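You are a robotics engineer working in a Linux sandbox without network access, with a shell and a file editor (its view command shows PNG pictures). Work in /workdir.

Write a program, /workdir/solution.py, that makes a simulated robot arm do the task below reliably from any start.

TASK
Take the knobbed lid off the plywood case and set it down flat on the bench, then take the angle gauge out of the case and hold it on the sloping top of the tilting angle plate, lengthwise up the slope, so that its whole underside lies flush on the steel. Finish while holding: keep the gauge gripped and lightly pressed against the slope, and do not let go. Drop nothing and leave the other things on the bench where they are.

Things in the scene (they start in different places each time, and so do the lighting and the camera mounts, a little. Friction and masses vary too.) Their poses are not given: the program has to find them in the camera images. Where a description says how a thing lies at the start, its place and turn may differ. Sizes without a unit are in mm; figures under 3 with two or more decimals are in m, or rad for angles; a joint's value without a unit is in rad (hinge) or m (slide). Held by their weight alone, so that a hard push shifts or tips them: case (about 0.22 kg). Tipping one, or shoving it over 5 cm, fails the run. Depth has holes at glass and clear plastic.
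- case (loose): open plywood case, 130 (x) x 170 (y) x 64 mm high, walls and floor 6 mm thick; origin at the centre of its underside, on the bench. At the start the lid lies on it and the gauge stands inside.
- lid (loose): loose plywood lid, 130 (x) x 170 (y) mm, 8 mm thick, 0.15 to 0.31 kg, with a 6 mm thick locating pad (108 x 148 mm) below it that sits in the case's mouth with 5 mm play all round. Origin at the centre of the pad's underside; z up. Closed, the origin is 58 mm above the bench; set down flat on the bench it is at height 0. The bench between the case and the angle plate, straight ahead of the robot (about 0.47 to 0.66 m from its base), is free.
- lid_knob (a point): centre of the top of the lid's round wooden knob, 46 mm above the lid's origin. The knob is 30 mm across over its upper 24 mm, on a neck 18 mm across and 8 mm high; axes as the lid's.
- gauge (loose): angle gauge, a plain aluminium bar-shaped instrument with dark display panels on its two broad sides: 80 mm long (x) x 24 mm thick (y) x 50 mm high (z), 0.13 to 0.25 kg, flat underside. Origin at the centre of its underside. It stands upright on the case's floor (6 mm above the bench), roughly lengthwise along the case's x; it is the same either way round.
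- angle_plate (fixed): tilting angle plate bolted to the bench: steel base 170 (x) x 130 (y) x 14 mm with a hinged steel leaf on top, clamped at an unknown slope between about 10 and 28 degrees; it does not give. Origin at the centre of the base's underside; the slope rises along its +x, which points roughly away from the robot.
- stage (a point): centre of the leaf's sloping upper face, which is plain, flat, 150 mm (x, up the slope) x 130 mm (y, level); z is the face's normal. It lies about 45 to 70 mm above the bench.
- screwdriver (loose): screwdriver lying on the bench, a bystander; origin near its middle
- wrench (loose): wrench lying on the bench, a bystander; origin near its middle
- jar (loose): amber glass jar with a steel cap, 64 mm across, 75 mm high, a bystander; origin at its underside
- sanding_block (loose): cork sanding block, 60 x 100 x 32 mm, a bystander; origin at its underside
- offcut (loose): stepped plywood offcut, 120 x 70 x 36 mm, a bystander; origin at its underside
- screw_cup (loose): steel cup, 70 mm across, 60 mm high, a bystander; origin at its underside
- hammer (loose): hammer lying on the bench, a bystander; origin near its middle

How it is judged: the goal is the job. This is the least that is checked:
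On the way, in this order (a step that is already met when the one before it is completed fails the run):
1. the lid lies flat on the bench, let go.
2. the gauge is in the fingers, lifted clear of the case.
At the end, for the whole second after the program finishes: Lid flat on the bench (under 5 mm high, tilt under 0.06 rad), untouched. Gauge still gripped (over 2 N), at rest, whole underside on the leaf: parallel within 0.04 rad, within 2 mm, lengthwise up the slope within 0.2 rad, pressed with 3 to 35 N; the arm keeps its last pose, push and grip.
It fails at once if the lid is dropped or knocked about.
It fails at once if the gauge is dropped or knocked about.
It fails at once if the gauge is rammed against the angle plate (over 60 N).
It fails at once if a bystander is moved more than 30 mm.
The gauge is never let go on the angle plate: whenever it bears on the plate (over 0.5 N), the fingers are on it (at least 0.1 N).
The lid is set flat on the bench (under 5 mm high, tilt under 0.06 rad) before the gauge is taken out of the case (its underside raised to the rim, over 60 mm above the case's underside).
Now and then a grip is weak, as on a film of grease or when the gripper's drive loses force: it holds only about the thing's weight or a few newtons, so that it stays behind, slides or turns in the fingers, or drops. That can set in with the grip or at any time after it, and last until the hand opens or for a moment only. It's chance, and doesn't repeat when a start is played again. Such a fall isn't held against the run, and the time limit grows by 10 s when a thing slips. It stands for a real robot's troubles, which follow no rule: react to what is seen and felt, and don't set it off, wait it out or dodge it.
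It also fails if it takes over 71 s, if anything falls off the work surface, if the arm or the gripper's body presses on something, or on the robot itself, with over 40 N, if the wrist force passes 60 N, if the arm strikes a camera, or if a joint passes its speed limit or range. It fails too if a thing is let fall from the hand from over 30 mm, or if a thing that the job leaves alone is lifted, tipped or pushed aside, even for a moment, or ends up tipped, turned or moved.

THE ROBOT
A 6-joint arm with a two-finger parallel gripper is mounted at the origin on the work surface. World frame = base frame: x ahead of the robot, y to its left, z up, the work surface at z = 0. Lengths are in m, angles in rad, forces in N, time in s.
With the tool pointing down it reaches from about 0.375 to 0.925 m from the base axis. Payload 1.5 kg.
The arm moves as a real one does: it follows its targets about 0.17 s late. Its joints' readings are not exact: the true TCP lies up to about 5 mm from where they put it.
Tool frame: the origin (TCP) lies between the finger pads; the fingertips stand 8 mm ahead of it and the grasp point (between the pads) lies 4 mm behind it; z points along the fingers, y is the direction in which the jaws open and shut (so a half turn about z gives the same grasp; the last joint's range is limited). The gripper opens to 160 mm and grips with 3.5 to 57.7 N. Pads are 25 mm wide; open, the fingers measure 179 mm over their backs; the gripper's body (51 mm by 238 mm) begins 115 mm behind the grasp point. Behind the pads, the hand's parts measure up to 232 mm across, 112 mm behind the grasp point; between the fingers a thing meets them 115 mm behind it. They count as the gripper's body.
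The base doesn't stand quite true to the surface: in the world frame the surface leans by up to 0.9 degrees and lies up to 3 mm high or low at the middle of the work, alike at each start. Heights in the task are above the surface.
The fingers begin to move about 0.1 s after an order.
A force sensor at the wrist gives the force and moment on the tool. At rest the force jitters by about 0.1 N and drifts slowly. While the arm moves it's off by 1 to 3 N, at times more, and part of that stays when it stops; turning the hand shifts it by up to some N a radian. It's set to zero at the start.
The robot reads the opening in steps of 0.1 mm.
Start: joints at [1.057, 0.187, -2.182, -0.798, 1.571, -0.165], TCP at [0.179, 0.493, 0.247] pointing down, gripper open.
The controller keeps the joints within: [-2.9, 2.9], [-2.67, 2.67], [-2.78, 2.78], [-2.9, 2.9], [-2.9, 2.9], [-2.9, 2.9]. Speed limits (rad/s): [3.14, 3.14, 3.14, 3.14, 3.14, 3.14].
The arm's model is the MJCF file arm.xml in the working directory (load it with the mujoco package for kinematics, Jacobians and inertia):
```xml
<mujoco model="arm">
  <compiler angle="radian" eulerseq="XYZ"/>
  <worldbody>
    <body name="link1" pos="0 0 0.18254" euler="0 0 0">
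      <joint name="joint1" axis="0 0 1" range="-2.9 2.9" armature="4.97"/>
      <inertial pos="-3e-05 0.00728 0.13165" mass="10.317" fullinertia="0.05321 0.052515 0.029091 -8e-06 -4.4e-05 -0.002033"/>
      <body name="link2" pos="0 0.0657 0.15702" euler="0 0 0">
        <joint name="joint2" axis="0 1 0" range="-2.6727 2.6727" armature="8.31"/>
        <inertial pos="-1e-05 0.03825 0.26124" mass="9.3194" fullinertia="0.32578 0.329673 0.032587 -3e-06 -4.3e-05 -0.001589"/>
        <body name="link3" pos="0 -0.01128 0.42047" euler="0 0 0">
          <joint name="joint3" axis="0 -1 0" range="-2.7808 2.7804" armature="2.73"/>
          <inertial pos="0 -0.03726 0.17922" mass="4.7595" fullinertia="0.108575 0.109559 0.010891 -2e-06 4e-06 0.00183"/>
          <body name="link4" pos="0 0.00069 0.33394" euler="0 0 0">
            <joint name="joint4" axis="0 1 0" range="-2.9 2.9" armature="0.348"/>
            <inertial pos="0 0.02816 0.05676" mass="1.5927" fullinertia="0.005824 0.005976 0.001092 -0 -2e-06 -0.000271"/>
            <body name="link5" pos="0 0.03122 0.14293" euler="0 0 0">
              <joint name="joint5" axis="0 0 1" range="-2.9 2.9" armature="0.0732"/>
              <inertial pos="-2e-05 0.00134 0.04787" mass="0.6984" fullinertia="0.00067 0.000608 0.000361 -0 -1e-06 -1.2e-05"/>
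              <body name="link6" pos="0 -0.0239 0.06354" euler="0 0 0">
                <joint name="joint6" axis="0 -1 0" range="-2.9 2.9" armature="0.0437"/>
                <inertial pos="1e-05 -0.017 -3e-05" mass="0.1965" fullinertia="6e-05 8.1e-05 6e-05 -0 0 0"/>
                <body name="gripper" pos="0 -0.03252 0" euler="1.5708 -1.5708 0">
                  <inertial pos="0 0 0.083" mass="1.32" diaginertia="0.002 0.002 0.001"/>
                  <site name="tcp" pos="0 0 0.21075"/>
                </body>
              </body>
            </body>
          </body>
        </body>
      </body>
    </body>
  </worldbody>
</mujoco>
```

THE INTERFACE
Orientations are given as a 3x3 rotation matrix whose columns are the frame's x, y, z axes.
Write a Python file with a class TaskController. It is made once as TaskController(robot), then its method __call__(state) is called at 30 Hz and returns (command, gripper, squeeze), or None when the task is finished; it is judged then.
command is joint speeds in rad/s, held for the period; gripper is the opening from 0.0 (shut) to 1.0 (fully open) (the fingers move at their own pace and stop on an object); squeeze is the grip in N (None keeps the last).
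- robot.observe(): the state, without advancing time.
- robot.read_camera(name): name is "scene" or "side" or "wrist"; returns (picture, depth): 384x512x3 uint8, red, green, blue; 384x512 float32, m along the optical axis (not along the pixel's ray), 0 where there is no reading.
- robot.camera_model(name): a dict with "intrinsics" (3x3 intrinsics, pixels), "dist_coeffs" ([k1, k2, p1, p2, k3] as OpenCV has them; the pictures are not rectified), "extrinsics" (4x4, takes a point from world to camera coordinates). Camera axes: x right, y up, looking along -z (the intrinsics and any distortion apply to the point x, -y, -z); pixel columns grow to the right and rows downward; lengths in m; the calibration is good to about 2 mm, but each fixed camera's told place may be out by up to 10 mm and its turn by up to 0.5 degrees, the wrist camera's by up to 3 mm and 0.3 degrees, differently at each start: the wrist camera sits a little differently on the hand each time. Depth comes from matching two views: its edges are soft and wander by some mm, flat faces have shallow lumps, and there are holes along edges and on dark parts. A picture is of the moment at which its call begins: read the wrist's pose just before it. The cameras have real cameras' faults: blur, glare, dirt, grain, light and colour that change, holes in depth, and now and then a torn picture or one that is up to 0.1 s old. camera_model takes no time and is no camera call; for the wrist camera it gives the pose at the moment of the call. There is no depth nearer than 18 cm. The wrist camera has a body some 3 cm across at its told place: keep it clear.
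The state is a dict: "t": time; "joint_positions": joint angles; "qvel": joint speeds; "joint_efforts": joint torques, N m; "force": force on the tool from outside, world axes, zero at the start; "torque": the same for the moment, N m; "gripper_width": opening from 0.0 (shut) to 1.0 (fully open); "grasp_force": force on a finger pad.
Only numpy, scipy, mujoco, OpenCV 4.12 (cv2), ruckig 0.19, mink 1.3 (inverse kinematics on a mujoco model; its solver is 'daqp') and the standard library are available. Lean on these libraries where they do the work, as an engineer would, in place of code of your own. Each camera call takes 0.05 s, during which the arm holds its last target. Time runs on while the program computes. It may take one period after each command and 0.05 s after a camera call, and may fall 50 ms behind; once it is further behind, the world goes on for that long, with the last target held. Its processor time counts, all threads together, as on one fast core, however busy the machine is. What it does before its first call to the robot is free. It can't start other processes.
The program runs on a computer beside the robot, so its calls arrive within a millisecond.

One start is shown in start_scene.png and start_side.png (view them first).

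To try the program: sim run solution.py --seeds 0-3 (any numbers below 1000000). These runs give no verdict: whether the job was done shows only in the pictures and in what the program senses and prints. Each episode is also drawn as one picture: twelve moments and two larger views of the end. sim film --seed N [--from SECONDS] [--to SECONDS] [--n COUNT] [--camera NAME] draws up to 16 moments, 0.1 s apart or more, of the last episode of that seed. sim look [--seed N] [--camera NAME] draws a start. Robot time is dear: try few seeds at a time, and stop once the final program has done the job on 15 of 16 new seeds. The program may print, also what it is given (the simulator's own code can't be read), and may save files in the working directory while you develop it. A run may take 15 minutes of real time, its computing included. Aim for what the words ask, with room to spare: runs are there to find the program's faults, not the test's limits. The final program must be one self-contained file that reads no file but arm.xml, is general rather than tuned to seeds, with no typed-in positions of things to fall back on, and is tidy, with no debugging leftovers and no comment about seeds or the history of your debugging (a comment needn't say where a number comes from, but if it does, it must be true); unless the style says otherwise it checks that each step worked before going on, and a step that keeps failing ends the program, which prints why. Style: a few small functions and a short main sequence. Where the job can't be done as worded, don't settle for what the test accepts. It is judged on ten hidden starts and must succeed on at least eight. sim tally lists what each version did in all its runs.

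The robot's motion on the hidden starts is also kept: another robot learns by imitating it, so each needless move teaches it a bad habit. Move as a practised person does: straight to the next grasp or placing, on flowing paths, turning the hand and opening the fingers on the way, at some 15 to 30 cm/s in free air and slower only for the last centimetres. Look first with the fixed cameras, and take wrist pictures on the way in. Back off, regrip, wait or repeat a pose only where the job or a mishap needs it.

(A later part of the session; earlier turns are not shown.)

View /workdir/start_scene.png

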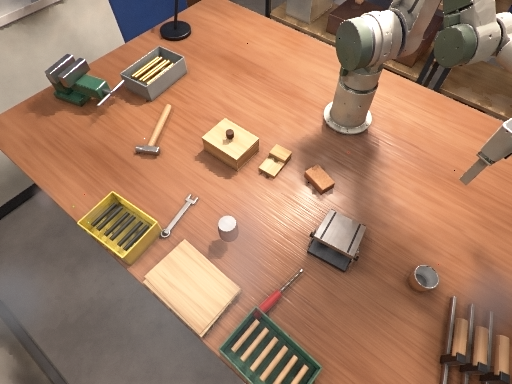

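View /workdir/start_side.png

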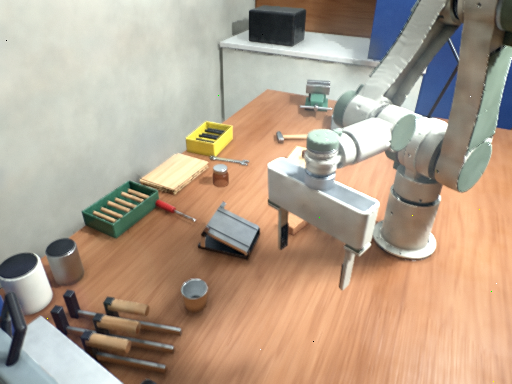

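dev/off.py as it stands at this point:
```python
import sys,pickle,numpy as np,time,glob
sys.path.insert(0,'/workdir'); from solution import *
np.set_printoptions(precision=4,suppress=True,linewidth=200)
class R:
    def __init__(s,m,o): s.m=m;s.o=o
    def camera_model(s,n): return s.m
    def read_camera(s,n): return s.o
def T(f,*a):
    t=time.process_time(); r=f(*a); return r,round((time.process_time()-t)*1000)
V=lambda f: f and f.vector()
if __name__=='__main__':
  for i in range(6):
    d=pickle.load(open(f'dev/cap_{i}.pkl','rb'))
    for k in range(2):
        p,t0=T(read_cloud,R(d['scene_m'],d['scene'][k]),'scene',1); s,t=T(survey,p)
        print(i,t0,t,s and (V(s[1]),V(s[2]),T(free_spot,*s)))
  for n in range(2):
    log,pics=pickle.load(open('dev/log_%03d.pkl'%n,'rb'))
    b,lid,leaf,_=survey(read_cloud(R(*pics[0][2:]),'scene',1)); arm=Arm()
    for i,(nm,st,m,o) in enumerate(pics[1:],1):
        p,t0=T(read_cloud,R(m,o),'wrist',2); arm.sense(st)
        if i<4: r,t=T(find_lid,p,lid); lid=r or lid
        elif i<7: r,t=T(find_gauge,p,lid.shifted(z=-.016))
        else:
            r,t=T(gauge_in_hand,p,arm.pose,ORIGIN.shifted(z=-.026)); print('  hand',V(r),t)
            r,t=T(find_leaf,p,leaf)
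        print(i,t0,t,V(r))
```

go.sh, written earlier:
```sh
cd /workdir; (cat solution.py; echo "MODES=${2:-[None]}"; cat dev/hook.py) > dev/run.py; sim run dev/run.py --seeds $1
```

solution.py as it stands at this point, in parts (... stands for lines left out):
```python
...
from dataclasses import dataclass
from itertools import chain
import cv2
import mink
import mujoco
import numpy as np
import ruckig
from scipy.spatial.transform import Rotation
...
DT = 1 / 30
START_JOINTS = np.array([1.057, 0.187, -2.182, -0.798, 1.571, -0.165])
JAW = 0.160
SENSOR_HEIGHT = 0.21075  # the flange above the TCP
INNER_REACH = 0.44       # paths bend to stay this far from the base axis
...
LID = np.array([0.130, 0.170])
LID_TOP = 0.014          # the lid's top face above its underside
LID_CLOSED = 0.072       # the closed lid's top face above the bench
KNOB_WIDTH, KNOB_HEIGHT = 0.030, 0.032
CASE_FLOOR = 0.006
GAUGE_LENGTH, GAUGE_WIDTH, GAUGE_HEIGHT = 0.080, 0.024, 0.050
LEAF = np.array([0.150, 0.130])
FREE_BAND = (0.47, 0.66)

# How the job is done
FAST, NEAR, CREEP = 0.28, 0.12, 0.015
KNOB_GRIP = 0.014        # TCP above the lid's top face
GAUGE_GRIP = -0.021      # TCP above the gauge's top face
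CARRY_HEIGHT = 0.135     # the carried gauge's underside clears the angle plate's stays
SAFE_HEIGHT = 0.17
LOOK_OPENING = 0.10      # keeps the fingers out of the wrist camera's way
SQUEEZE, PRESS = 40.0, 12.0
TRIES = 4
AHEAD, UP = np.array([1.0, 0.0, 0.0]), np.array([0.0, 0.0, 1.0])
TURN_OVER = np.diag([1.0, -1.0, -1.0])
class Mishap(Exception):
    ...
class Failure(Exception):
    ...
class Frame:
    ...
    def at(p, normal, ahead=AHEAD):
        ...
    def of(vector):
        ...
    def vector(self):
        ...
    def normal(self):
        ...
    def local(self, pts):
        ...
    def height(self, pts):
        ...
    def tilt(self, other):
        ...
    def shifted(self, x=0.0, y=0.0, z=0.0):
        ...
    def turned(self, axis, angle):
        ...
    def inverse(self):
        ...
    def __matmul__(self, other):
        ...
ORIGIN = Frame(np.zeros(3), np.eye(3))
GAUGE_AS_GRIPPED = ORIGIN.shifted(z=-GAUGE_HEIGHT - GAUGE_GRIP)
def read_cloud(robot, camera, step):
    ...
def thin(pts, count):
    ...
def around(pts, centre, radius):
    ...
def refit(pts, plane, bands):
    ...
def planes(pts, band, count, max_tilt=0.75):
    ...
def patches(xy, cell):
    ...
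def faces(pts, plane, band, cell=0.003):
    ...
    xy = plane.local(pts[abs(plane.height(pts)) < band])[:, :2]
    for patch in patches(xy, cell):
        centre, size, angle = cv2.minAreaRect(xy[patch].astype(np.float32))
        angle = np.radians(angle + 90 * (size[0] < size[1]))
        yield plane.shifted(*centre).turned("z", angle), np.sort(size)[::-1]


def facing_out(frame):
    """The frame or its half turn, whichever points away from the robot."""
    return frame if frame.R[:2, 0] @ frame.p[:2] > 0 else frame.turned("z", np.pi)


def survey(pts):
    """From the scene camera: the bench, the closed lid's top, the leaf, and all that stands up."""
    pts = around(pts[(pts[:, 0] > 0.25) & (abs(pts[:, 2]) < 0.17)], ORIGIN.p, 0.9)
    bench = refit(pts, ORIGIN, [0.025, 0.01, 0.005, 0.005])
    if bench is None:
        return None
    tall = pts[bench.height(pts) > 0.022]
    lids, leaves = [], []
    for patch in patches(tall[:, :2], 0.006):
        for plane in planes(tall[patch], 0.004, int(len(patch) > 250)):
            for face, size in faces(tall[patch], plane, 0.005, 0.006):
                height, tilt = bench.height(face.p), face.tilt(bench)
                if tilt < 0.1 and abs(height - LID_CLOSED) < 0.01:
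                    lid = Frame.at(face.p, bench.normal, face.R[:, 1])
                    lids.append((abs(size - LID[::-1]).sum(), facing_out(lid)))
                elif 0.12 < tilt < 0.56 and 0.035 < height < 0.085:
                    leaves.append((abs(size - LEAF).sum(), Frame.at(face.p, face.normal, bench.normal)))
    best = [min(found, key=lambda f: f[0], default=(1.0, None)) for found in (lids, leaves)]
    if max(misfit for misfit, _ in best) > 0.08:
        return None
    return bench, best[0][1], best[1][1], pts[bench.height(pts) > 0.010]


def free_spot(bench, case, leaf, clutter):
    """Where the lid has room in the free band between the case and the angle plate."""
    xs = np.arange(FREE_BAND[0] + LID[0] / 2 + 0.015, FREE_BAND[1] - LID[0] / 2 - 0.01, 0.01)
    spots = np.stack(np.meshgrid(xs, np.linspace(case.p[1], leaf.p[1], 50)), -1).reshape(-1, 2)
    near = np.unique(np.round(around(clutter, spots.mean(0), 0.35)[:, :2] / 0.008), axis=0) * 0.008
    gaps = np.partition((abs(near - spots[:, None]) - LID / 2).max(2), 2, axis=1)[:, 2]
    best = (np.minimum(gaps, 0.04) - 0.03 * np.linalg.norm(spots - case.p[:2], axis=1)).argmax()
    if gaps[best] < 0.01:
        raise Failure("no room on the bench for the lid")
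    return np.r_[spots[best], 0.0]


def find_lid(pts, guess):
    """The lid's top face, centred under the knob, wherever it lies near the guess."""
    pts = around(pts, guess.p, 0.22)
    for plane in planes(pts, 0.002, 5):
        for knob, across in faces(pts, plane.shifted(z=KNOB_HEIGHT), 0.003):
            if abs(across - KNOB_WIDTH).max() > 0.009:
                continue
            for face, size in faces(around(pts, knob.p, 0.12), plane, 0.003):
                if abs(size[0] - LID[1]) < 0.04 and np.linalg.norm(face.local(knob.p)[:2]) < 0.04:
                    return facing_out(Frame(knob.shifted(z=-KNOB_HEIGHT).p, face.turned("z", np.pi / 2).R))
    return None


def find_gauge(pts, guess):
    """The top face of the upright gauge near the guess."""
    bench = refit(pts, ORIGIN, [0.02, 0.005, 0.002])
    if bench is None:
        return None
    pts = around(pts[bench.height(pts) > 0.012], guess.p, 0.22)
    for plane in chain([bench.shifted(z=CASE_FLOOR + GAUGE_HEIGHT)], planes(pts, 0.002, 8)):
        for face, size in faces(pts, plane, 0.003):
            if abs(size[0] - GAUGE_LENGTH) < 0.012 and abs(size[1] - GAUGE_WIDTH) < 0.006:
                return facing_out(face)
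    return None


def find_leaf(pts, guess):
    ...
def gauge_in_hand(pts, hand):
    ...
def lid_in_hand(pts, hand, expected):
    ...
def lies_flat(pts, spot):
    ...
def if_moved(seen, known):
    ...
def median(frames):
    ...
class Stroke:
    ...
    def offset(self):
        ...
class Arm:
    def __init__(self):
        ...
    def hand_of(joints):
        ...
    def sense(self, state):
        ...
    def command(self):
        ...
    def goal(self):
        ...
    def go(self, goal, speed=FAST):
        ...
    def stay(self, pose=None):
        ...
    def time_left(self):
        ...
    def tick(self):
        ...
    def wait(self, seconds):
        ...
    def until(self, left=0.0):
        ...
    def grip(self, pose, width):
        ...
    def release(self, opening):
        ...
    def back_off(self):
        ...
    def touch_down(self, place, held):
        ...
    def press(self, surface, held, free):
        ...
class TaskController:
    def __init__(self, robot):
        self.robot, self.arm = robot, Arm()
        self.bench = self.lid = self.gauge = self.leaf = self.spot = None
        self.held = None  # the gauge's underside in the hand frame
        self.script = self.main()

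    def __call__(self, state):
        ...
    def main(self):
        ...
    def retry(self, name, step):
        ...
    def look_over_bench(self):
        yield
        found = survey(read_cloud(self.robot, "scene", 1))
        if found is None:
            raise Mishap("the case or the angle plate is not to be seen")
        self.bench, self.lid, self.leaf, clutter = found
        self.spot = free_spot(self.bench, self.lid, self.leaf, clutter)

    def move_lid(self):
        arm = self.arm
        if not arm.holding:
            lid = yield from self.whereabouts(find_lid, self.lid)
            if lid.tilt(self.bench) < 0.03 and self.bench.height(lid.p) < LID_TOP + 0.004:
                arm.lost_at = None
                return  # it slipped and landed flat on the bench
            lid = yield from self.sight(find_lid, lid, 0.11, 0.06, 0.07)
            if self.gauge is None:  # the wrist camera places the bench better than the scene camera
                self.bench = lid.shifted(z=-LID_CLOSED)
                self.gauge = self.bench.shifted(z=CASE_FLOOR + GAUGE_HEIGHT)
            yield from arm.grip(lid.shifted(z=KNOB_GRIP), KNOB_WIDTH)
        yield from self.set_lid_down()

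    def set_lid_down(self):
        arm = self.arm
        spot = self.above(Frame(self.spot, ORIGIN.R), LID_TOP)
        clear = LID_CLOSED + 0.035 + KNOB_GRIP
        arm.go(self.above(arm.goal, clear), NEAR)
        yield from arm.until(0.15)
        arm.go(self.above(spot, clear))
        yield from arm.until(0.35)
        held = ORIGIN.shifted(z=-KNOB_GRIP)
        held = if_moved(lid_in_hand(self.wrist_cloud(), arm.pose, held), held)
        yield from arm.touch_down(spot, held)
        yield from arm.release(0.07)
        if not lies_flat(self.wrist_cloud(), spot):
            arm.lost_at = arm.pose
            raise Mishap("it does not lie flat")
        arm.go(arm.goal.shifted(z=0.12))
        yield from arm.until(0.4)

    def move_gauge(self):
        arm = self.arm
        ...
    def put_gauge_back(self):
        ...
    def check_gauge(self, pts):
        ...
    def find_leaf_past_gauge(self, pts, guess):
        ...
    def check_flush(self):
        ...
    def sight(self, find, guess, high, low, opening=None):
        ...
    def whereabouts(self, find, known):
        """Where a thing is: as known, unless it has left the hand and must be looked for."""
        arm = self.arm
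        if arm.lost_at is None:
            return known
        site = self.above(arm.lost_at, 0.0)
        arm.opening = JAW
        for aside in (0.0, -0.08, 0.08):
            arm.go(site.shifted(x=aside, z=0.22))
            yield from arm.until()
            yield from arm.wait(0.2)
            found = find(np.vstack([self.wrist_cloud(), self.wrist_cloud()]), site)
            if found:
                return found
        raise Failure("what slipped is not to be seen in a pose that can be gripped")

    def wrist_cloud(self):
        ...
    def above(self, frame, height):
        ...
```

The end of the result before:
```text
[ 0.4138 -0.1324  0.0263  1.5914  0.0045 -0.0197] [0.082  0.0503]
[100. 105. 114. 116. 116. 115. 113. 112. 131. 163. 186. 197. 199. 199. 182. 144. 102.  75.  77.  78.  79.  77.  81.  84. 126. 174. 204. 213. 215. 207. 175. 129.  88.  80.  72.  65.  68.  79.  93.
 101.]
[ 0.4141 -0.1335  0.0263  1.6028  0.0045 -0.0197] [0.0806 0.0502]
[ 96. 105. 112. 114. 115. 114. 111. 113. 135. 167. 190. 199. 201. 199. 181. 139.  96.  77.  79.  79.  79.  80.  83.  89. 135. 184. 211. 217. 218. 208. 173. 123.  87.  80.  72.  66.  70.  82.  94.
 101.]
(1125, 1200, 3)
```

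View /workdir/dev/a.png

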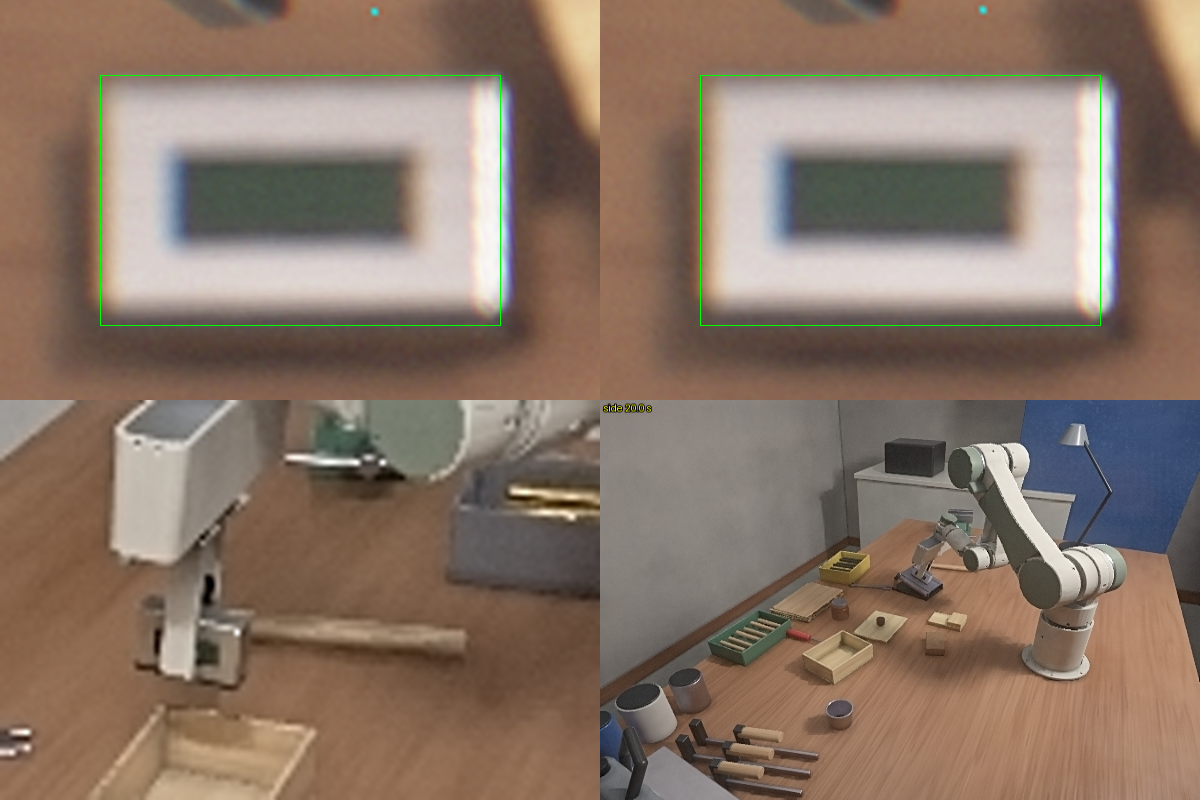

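```bash
cd /workdir; python - <<'E'
s=open('solution.py').read()
def rep(a,b):
    global s
    assert s.count(a)==1,(a,s.count(a)); s=s.replace(a,b)
def cut(a,b,new):
    global s
    i=s.index(a);j=s.index(b,i); s=s[:i]+new+s[j:]
cut("def free_spot","def find_lid",'''def footprints(case, leaf, clutter):
    """Points of all that stands on the bench. The case and the plate, blurred in depth, get true outlines."""
    side, one = np.linspace(-1, 1, 20), np.ones(20)
    square = np.vstack([np.c_[side, one], np.c_[side, -one], np.c_[one, side], np.c_[-one, side]])
    outlines = []
    for frame, size in ((case, LID), (Frame.at(leaf.p, UP, leaf.R[:, 0]).shifted(x=0.012), PLATE_OUTLINE)):
        clutter = clutter[(abs(frame.local(clutter)[:, :2]) > size / 2 + 0.04).any(1)]
        outlines.append(frame.p[:2] + (square * size / 2) @ frame.R[:2, :2].T)
    cells, counts = np.unique(np.round(clutter[:, :2] / 0.012), axis=0, return_counts=True)
    return np.vstack(outlines + [cells[counts > 2] * 0.012])


def free_spot(case, leaf, clutter):
    """A place for the lid in the free band between case and plate, and the turn that it needs to fit."""
    xs = np.mean(FREE_BAND) + np.arange(-2, 3) * 0.01
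    spots = np.stack(np.meshgrid(xs, np.linspace(case.p[1], leaf.p[1], 60)[10:-10]), -1).reshape(-1, 2)
    offsets = around(footprints(case, leaf, clutter), spots.mean(0), 0.35) - spots[:, None]
    options = []
    for turn in np.arange(-17, 5) * 0.1:
        turned = case.turned("z", turn).R[:2, :2]
        beyond = abs(offsets @ turned) - LID / 2
        gaps = np.maximum(beyond[..., 0], beyond[..., 1]).min(1)
        gaps[abs(spots[:, 0] - np.mean(FREE_BAND)) + abs(turned[0]) @ LID / 2 > np.ptp(FREE_BAND) / 2] = -1.0
        merit = np.minimum(gaps, 0.035) - 0.02 * np.linalg.norm(spots - case.p[:2], axis=1) - 0.003 * abs(turn)
        options.append((merit.max(), gaps[merit.argmax()], turn, np.r_[spots[merit.argmax()], 0.0]))
    _, gap, turn, spot = max(options, key=lambda option: option[0])
    print("spot", gap, turn, spot)
    if gap < 0.005:
        raise Failure("no room on the bench for the lid")
    return spot, turn


''')
rep("FREE_BAND = ","PLATE_OUTLINE = np.array([0.185, 0.160])  # base, stays and clamp knobs seen from above\nFREE_BAND = ")
rep("self.spot = free_spot(self.bench, self.lid, self.leaf, clutter)","self.spot, self.turn = free_spot(self.lid, self.leaf, clutter)")
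cut("    def move_lid","        clear = LID_CLOSED",'''    def move_lid(self):
        arm = self.arm
        if not arm.holding:
            lid = yield from self.whereabouts(find_lid, self.lid)
            if lid.tilt(self.bench) < 0.03 and self.bench.height(lid.p) < LID_TOP + 0.004:
                arm.lost_at = None
                return  # it slipped and landed flat on the bench
            knob = yield from self.sight(self.find_knob, lid.turned("z", -self.turn), 0.11, 0.06, 0.07)
            if self.gauge is None:
                self.correct_survey(knob.turned("z", self.turn))
            yield from arm.grip(knob.shifted(z=KNOB_GRIP), KNOB_WIDTH)
        yield from self.set_lid_down()

    def find_knob(self, pts, guess):
        """The knob is round, so the hand takes it already turned back by the turn that the lid needs."""
        lid = find_lid(pts, guess.turned("z", self.turn))
        return lid and lid.turned("z", -self.turn)

    def correct_survey(self, lid):
        """The wrist camera's sighting of the closed lid shows how far the scene camera is out."""
        error = lid.p - self.lid.p
        self.lid, self.spot, self.leaf = lid, self.spot + error, Frame(self.leaf.p + error, self.leaf.R)
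        self.bench = lid.shifted(z=-LID_CLOSED)
        self.gauge = self.bench.shifted(z=CASE_FLOOR + GAUGE_HEIGHT)

    def set_lid_down(self):
        arm = self.arm
        spot = self.above(Frame(self.spot, self.lid.R), LID_TOP)
''')
rep("self.leaf = self.spot = None","self.leaf = self.spot = self.turn = None")
cut("def facing_out","def survey",'''def facing(frame, ahead):
    """The frame or its half turn, whichever points more nearly along `ahead`."""
    return frame if frame.R[:, 0] @ ahead > 0 else frame.turned("z", np.pi)


''')
rep("facing_out(lid)","facing(lid, AHEAD)")
rep('''return facing_out(Frame(knob.shifted(z=-KNOB_HEIGHT).p, face.turned("z", np.pi / 2).R))''','''return facing(Frame(knob.shifted(z=-KNOB_HEIGHT).p, face.R).turned("z", np.pi / 2), guess.R[:, 0])''')
rep("facing_out(face)","facing(face, guess.R[:, 0])")
rep("site = self.above(arm.lost_at, 0.0)","site = self.above(Frame(arm.lost_at.p, ORIGIN.R), 0.0)")
open('solution.py','w').write(s)
E
cat > dev/d4.py <<'E'
import sys; sys.path.insert(0,'dev')
from off import *
for f in sorted(glob.glob('dev/log_*.pkl')):
  log,pics=pickle.load(open(f,'rb'))
  t=np.array([l['t'] for l in log]);d=np.diff(t);print(f,[(round(float(a),1),round(float(b),2)) for a,b in zip(t,d) if b>.09])
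  pts,t0=T(read_cloud,R(*pics[0][2:]),'scene',1)
  (b,lid,leaf,cl),t1=T(survey,pts); r,t2=T(free_spot,lid,leaf,cl); print('   ',V(lid)[[0,1,3]],V(leaf)[[0,1,3]],t0,t1,t2)
E
OPENBLAS_NUM_THREADS=1 python dev/d4.py
```

```text
dev/log_000.pkl [(0.0, 0.43)]
spot 0.04291341606204281 0.0 [0.555  0.0288 0.    ]
    [ 0.4878  0.2519 -0.126 ] [ 0.5638 -0.2544  0.168 ] 68 79 45
dev/log_001.pkl [(0.0, 0.57)]
spot 0.04146848656655473 0.0 [ 0.565  -0.0001  0.    ]
    [ 0.5979 -0.2131  0.3485] [ 0.5548  0.2524 -0.0221] 527 65 47
dev/log_002.pkl [(0.0, 0.62)]
spot 0.0375073965588328 0.0 [0.555  0.0278 0.    ]
    [ 0.5101 -0.1848  0.0478] [ 0.5155  0.3604 -0.3057] 258 68 45
dev/log_003.pkl [(0.0, 0.38)]
spot 0.03648590049184908 0.0 [0.555  0.0827 0.    ]
    [ 0.6021  0.2837 -0.2125] [ 0.5585 -0.2812 -0.1545] 27 77 44
dev/log_004.pkl [(0.0, 0.48)]
spot 0.03517536227548666 -0.1 [ 0.585  -0.1576  0.    ]
    [ 0.5274 -0.3636 -0.0126] [ 0.4702  0.3516 -0.1302] 270 82 38
dev/log_005.pkl [(0.0, 0.39)]
spot 0.04363229232032147 0.0 [0.545  0.1569 0.    ]
    [ 0.531   0.3708 -0.0175] [ 0.4798 -0.3304 -0.2733] 26 81 41
dev/log_006.pkl [(0.0, 1.79), (17.2, 0.13)]
spot 0.037036236367842826 0.0 [ 0.565  -0.1382  0.    ]
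    [ 0.5458 -0.3497 -0.3139] [ 0.4834  0.3434 -0.19  ] 228 74 47
dev/log_007.pkl [(0.0, 1.39), (18.2, 0.13), (19.4, 0.13)]
spot 0.0354146763346474 0.0 [ 0.565  -0.1292  0.    ]
    [ 0.4878 -0.3232 -0.1971] [0.5284 0.1746 0.169 ] 27 76 46
dev/log_008.pkl []
spot 0.024425461029917425 -1.5 [ 0.565  -0.0011  0.    ]
    [ 0.5105  0.1794 -0.0741] [ 0.5545 -0.1756 -0.0689] 26 69 44
dev/log_009.pkl []
spot 0.028593096618789574 -1.2000000000000002 [ 0.565  -0.0234  0.    ]
    [ 0.5355  0.1728 -0.3658] [ 0.4765 -0.2007 -0.0293] 26 70 48
```

```bash
cd /workdir; sh dev/go.sh 7-10 "[(.03,.001),(.03,.11),None,(.03,.06)]" | grep -v press
```

```text
seed 7: ran (19.56 s, 1.23 s of it while the program computed)
  peaks (forces smoothed over 0.04 s; joint_speed as a share of its limit): {'wrist_N': 12.47, 'joint_speed': 0.3}
  printed:
    /workdir/dev/log_010.pkl None
    spot 0.028593096618789574 -1.2000000000000002 [ 0.565  -0.0234  0.    ]
      in hand [-0.      0.     -0.0152  0.      0.0015  0.0008]
      in hand [-0.0003  0.     -0.0313  0.      0.0085  0.    ]
      in hand [-0.0001  0.     -0.0312  0.      0.0041  0.    ]
      in hand [-0.0002  0.     -0.0313  0.      0.0063  0.    ]
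      in hand [-0.0003  0.     -0.0312  0.      0.0105  0.    ]
      in hand [-0.0003  0.     -0.0312  0.      0.0107  0.    ]
    flush [ 0.002  -0.0008  0.0023  0.0011 -0.0082 -0.0013]
    Done: the gauge is held flush on the slope.
seed 8: ran (26.64 s, 0.99 s of it while the program computed)
  peaks (forces smoothed over 0.04 s; joint_speed as a share of its limit): {'wrist_N': 11.91, 'joint_speed': 0.36}
  printed:
    /workdir/dev/log_012.pkl (0.03, 0.001)
    spot 0.024425461029917425 -1.5 [ 0.565  -0.0011  0.    ]
    FORCED SLIP 4.7917 [0.4992 0.1844 0.0884]
    lid: it slipped out of the fingers
      in hand [-0.      0.     -0.0155  0.      0.      0.0015]
      in hand [-0.0002  0.     -0.0305  0.      0.0052  0.    ]
      in hand [-0.0001  0.     -0.0306  0.      0.0019  0.    ]
      in hand [-0.0001  0.     -0.0305  0.      0.0039  0.    ]
      in hand [-0.0003  0.     -0.0306  0.      0.0112  0.    ]
      in hand [-0.0001  0.     -0.0305  0.      0.0021  0.    ]
    flush [ 0.0017 -0.0007  0.0017  0.0005 -0.003  -0.0013]
    Done: the gauge is held flush on the slope.
seed 9: ran (27.97 s, 1.03 s of it while the program computed)
  peaks (forces smoothed over 0.04 s; joint_speed as a share of its limit): {'wrist_N': 11.67, 'joint_speed': 0.21}
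  printed:
    /workdir/dev/log_011.pkl (0.03, 0.06)
    spot 0.0354146763346474 0.0 [ 0.565  -0.1292  0.    ]
    FORCED SLIP 7.4333 [ 0.4993 -0.3227  0.1246]
      in hand [-0.0005 -0.0004 -0.0442 -0.0001  0.0111 -0.0093]
    lid: it slipped out of the fingers
      in hand [-0.     -0.     -0.0157 -0.      0.0004 -0.0016]
      in hand [-0.0002  0.     -0.0315  0.      0.0058  0.    ]
      in hand [-0.0002  0.     -0.0315  0.      0.0065  0.    ]
      in hand [-0.0003  0.     -0.0315  0.      0.009   0.    ]
      in hand [-0.0002  0.     -0.0315  0.      0.0075  0.    ]
      in hand [-0.0002  0.     -0.0313  0.      0.0075  0.    ]
    flush [ 0.0018 -0.0001  0.0019  0.0004 -0.0083 -0.0004]
    Done: the gauge is held flush on the slope.
seed 10: ran (26.24 s, 0.51 s of it while the program computed)
  peaks (forces smoothed over 0.04 s; joint_speed as a share of its limit): {'wrist_N': 12.45, 'joint_speed': 0.26}
  printed:
    /workdir/dev/log_013.pkl (0.03, 0.11)
    spot 0.03553229613992896 0.0 [0.575  0.0675 0.    ]
    FORCED SLIP 5.6083 [0.6011 0.2106 0.1224]
      in hand None
    lid: it slipped out of the fingers
      in hand [-0.0001  0.0001 -0.0157  0.      0.004   0.0039]
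      in hand [-0.0002  0.     -0.0321  0.      0.0061  0.    ]
      in hand [-0.0004  0.     -0.032   0.      0.0123  0.    ]
      in hand [-0.0002  0.     -0.0321  0.      0.0057  0.    ]
      in hand [-0.0003  0.     -0.032   0.      0.0092  0.    ]
      in hand [-0.0002  0.     -0.032   0.      0.0075  0.    ]
    flush [ 0.0014 -0.0017 -0.0011  0.0022  0.0013 -0.0039]
    Done: the gauge is held flush on the slope.
seed 7 drawn, picture: /workdir/pics/film_20_7.png
seed 8 drawn, picture: /workdir/pics/film_20_8.png
seed 9 drawn, picture: /workdir/pics/film_20_9.png
seed 10 drawn, picture: /workdir/pics/film_20_10.png
4 run
```

View /workdir/pics/film_20_7.png

View /workdir/pics/film_20_10.png

```bash
cd /workdir; cat > dev/sp.py <<'E'
import sys,pickle,numpy as np,cv2
out=[]
for n in sys.argv[1:]:
    log,p=pickle.load(open('dev/log_%03d.pkl'%int(n),'rb'))
    t=np.array([l['t'] for l in log]);P=np.array([l['pose'] for l in log]);F=np.array([l['force'] for l in log]);W=np.array([l['gripper_width']*.16 for l in log])
    v=np.r_[0,np.linalg.norm(np.diff(P[:,:3],axis=0),axis=1)/np.diff(t)]
    im=np.full((400,1900,3),255,np.uint8);k=1900/max(22,t[-1])
    for s in range(40): cv2.line(im,(int(s*k),0),(int(s*k),400),(220,220,220))
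    for y,c in ((v*1000,(0,0,255)),(P[:,2]*1000,(255,0,0)),(W*1000,(0,160,0)),(F[:,2]*10+100,(0,0,0))):
        cv2.polylines(im,[np.c_[t*k,395-y].astype(np.int32)],False,c,1)
    for x in p: cv2.circle(im,(int(x[1]['t']*k),10),3,(0,0,0),-1)
    out.append(im)
cv2.imwrite('dev/b.png',np.vstack(out))
E
python dev/sp.py 10 12 13
```

View /workdir/dev/b.png

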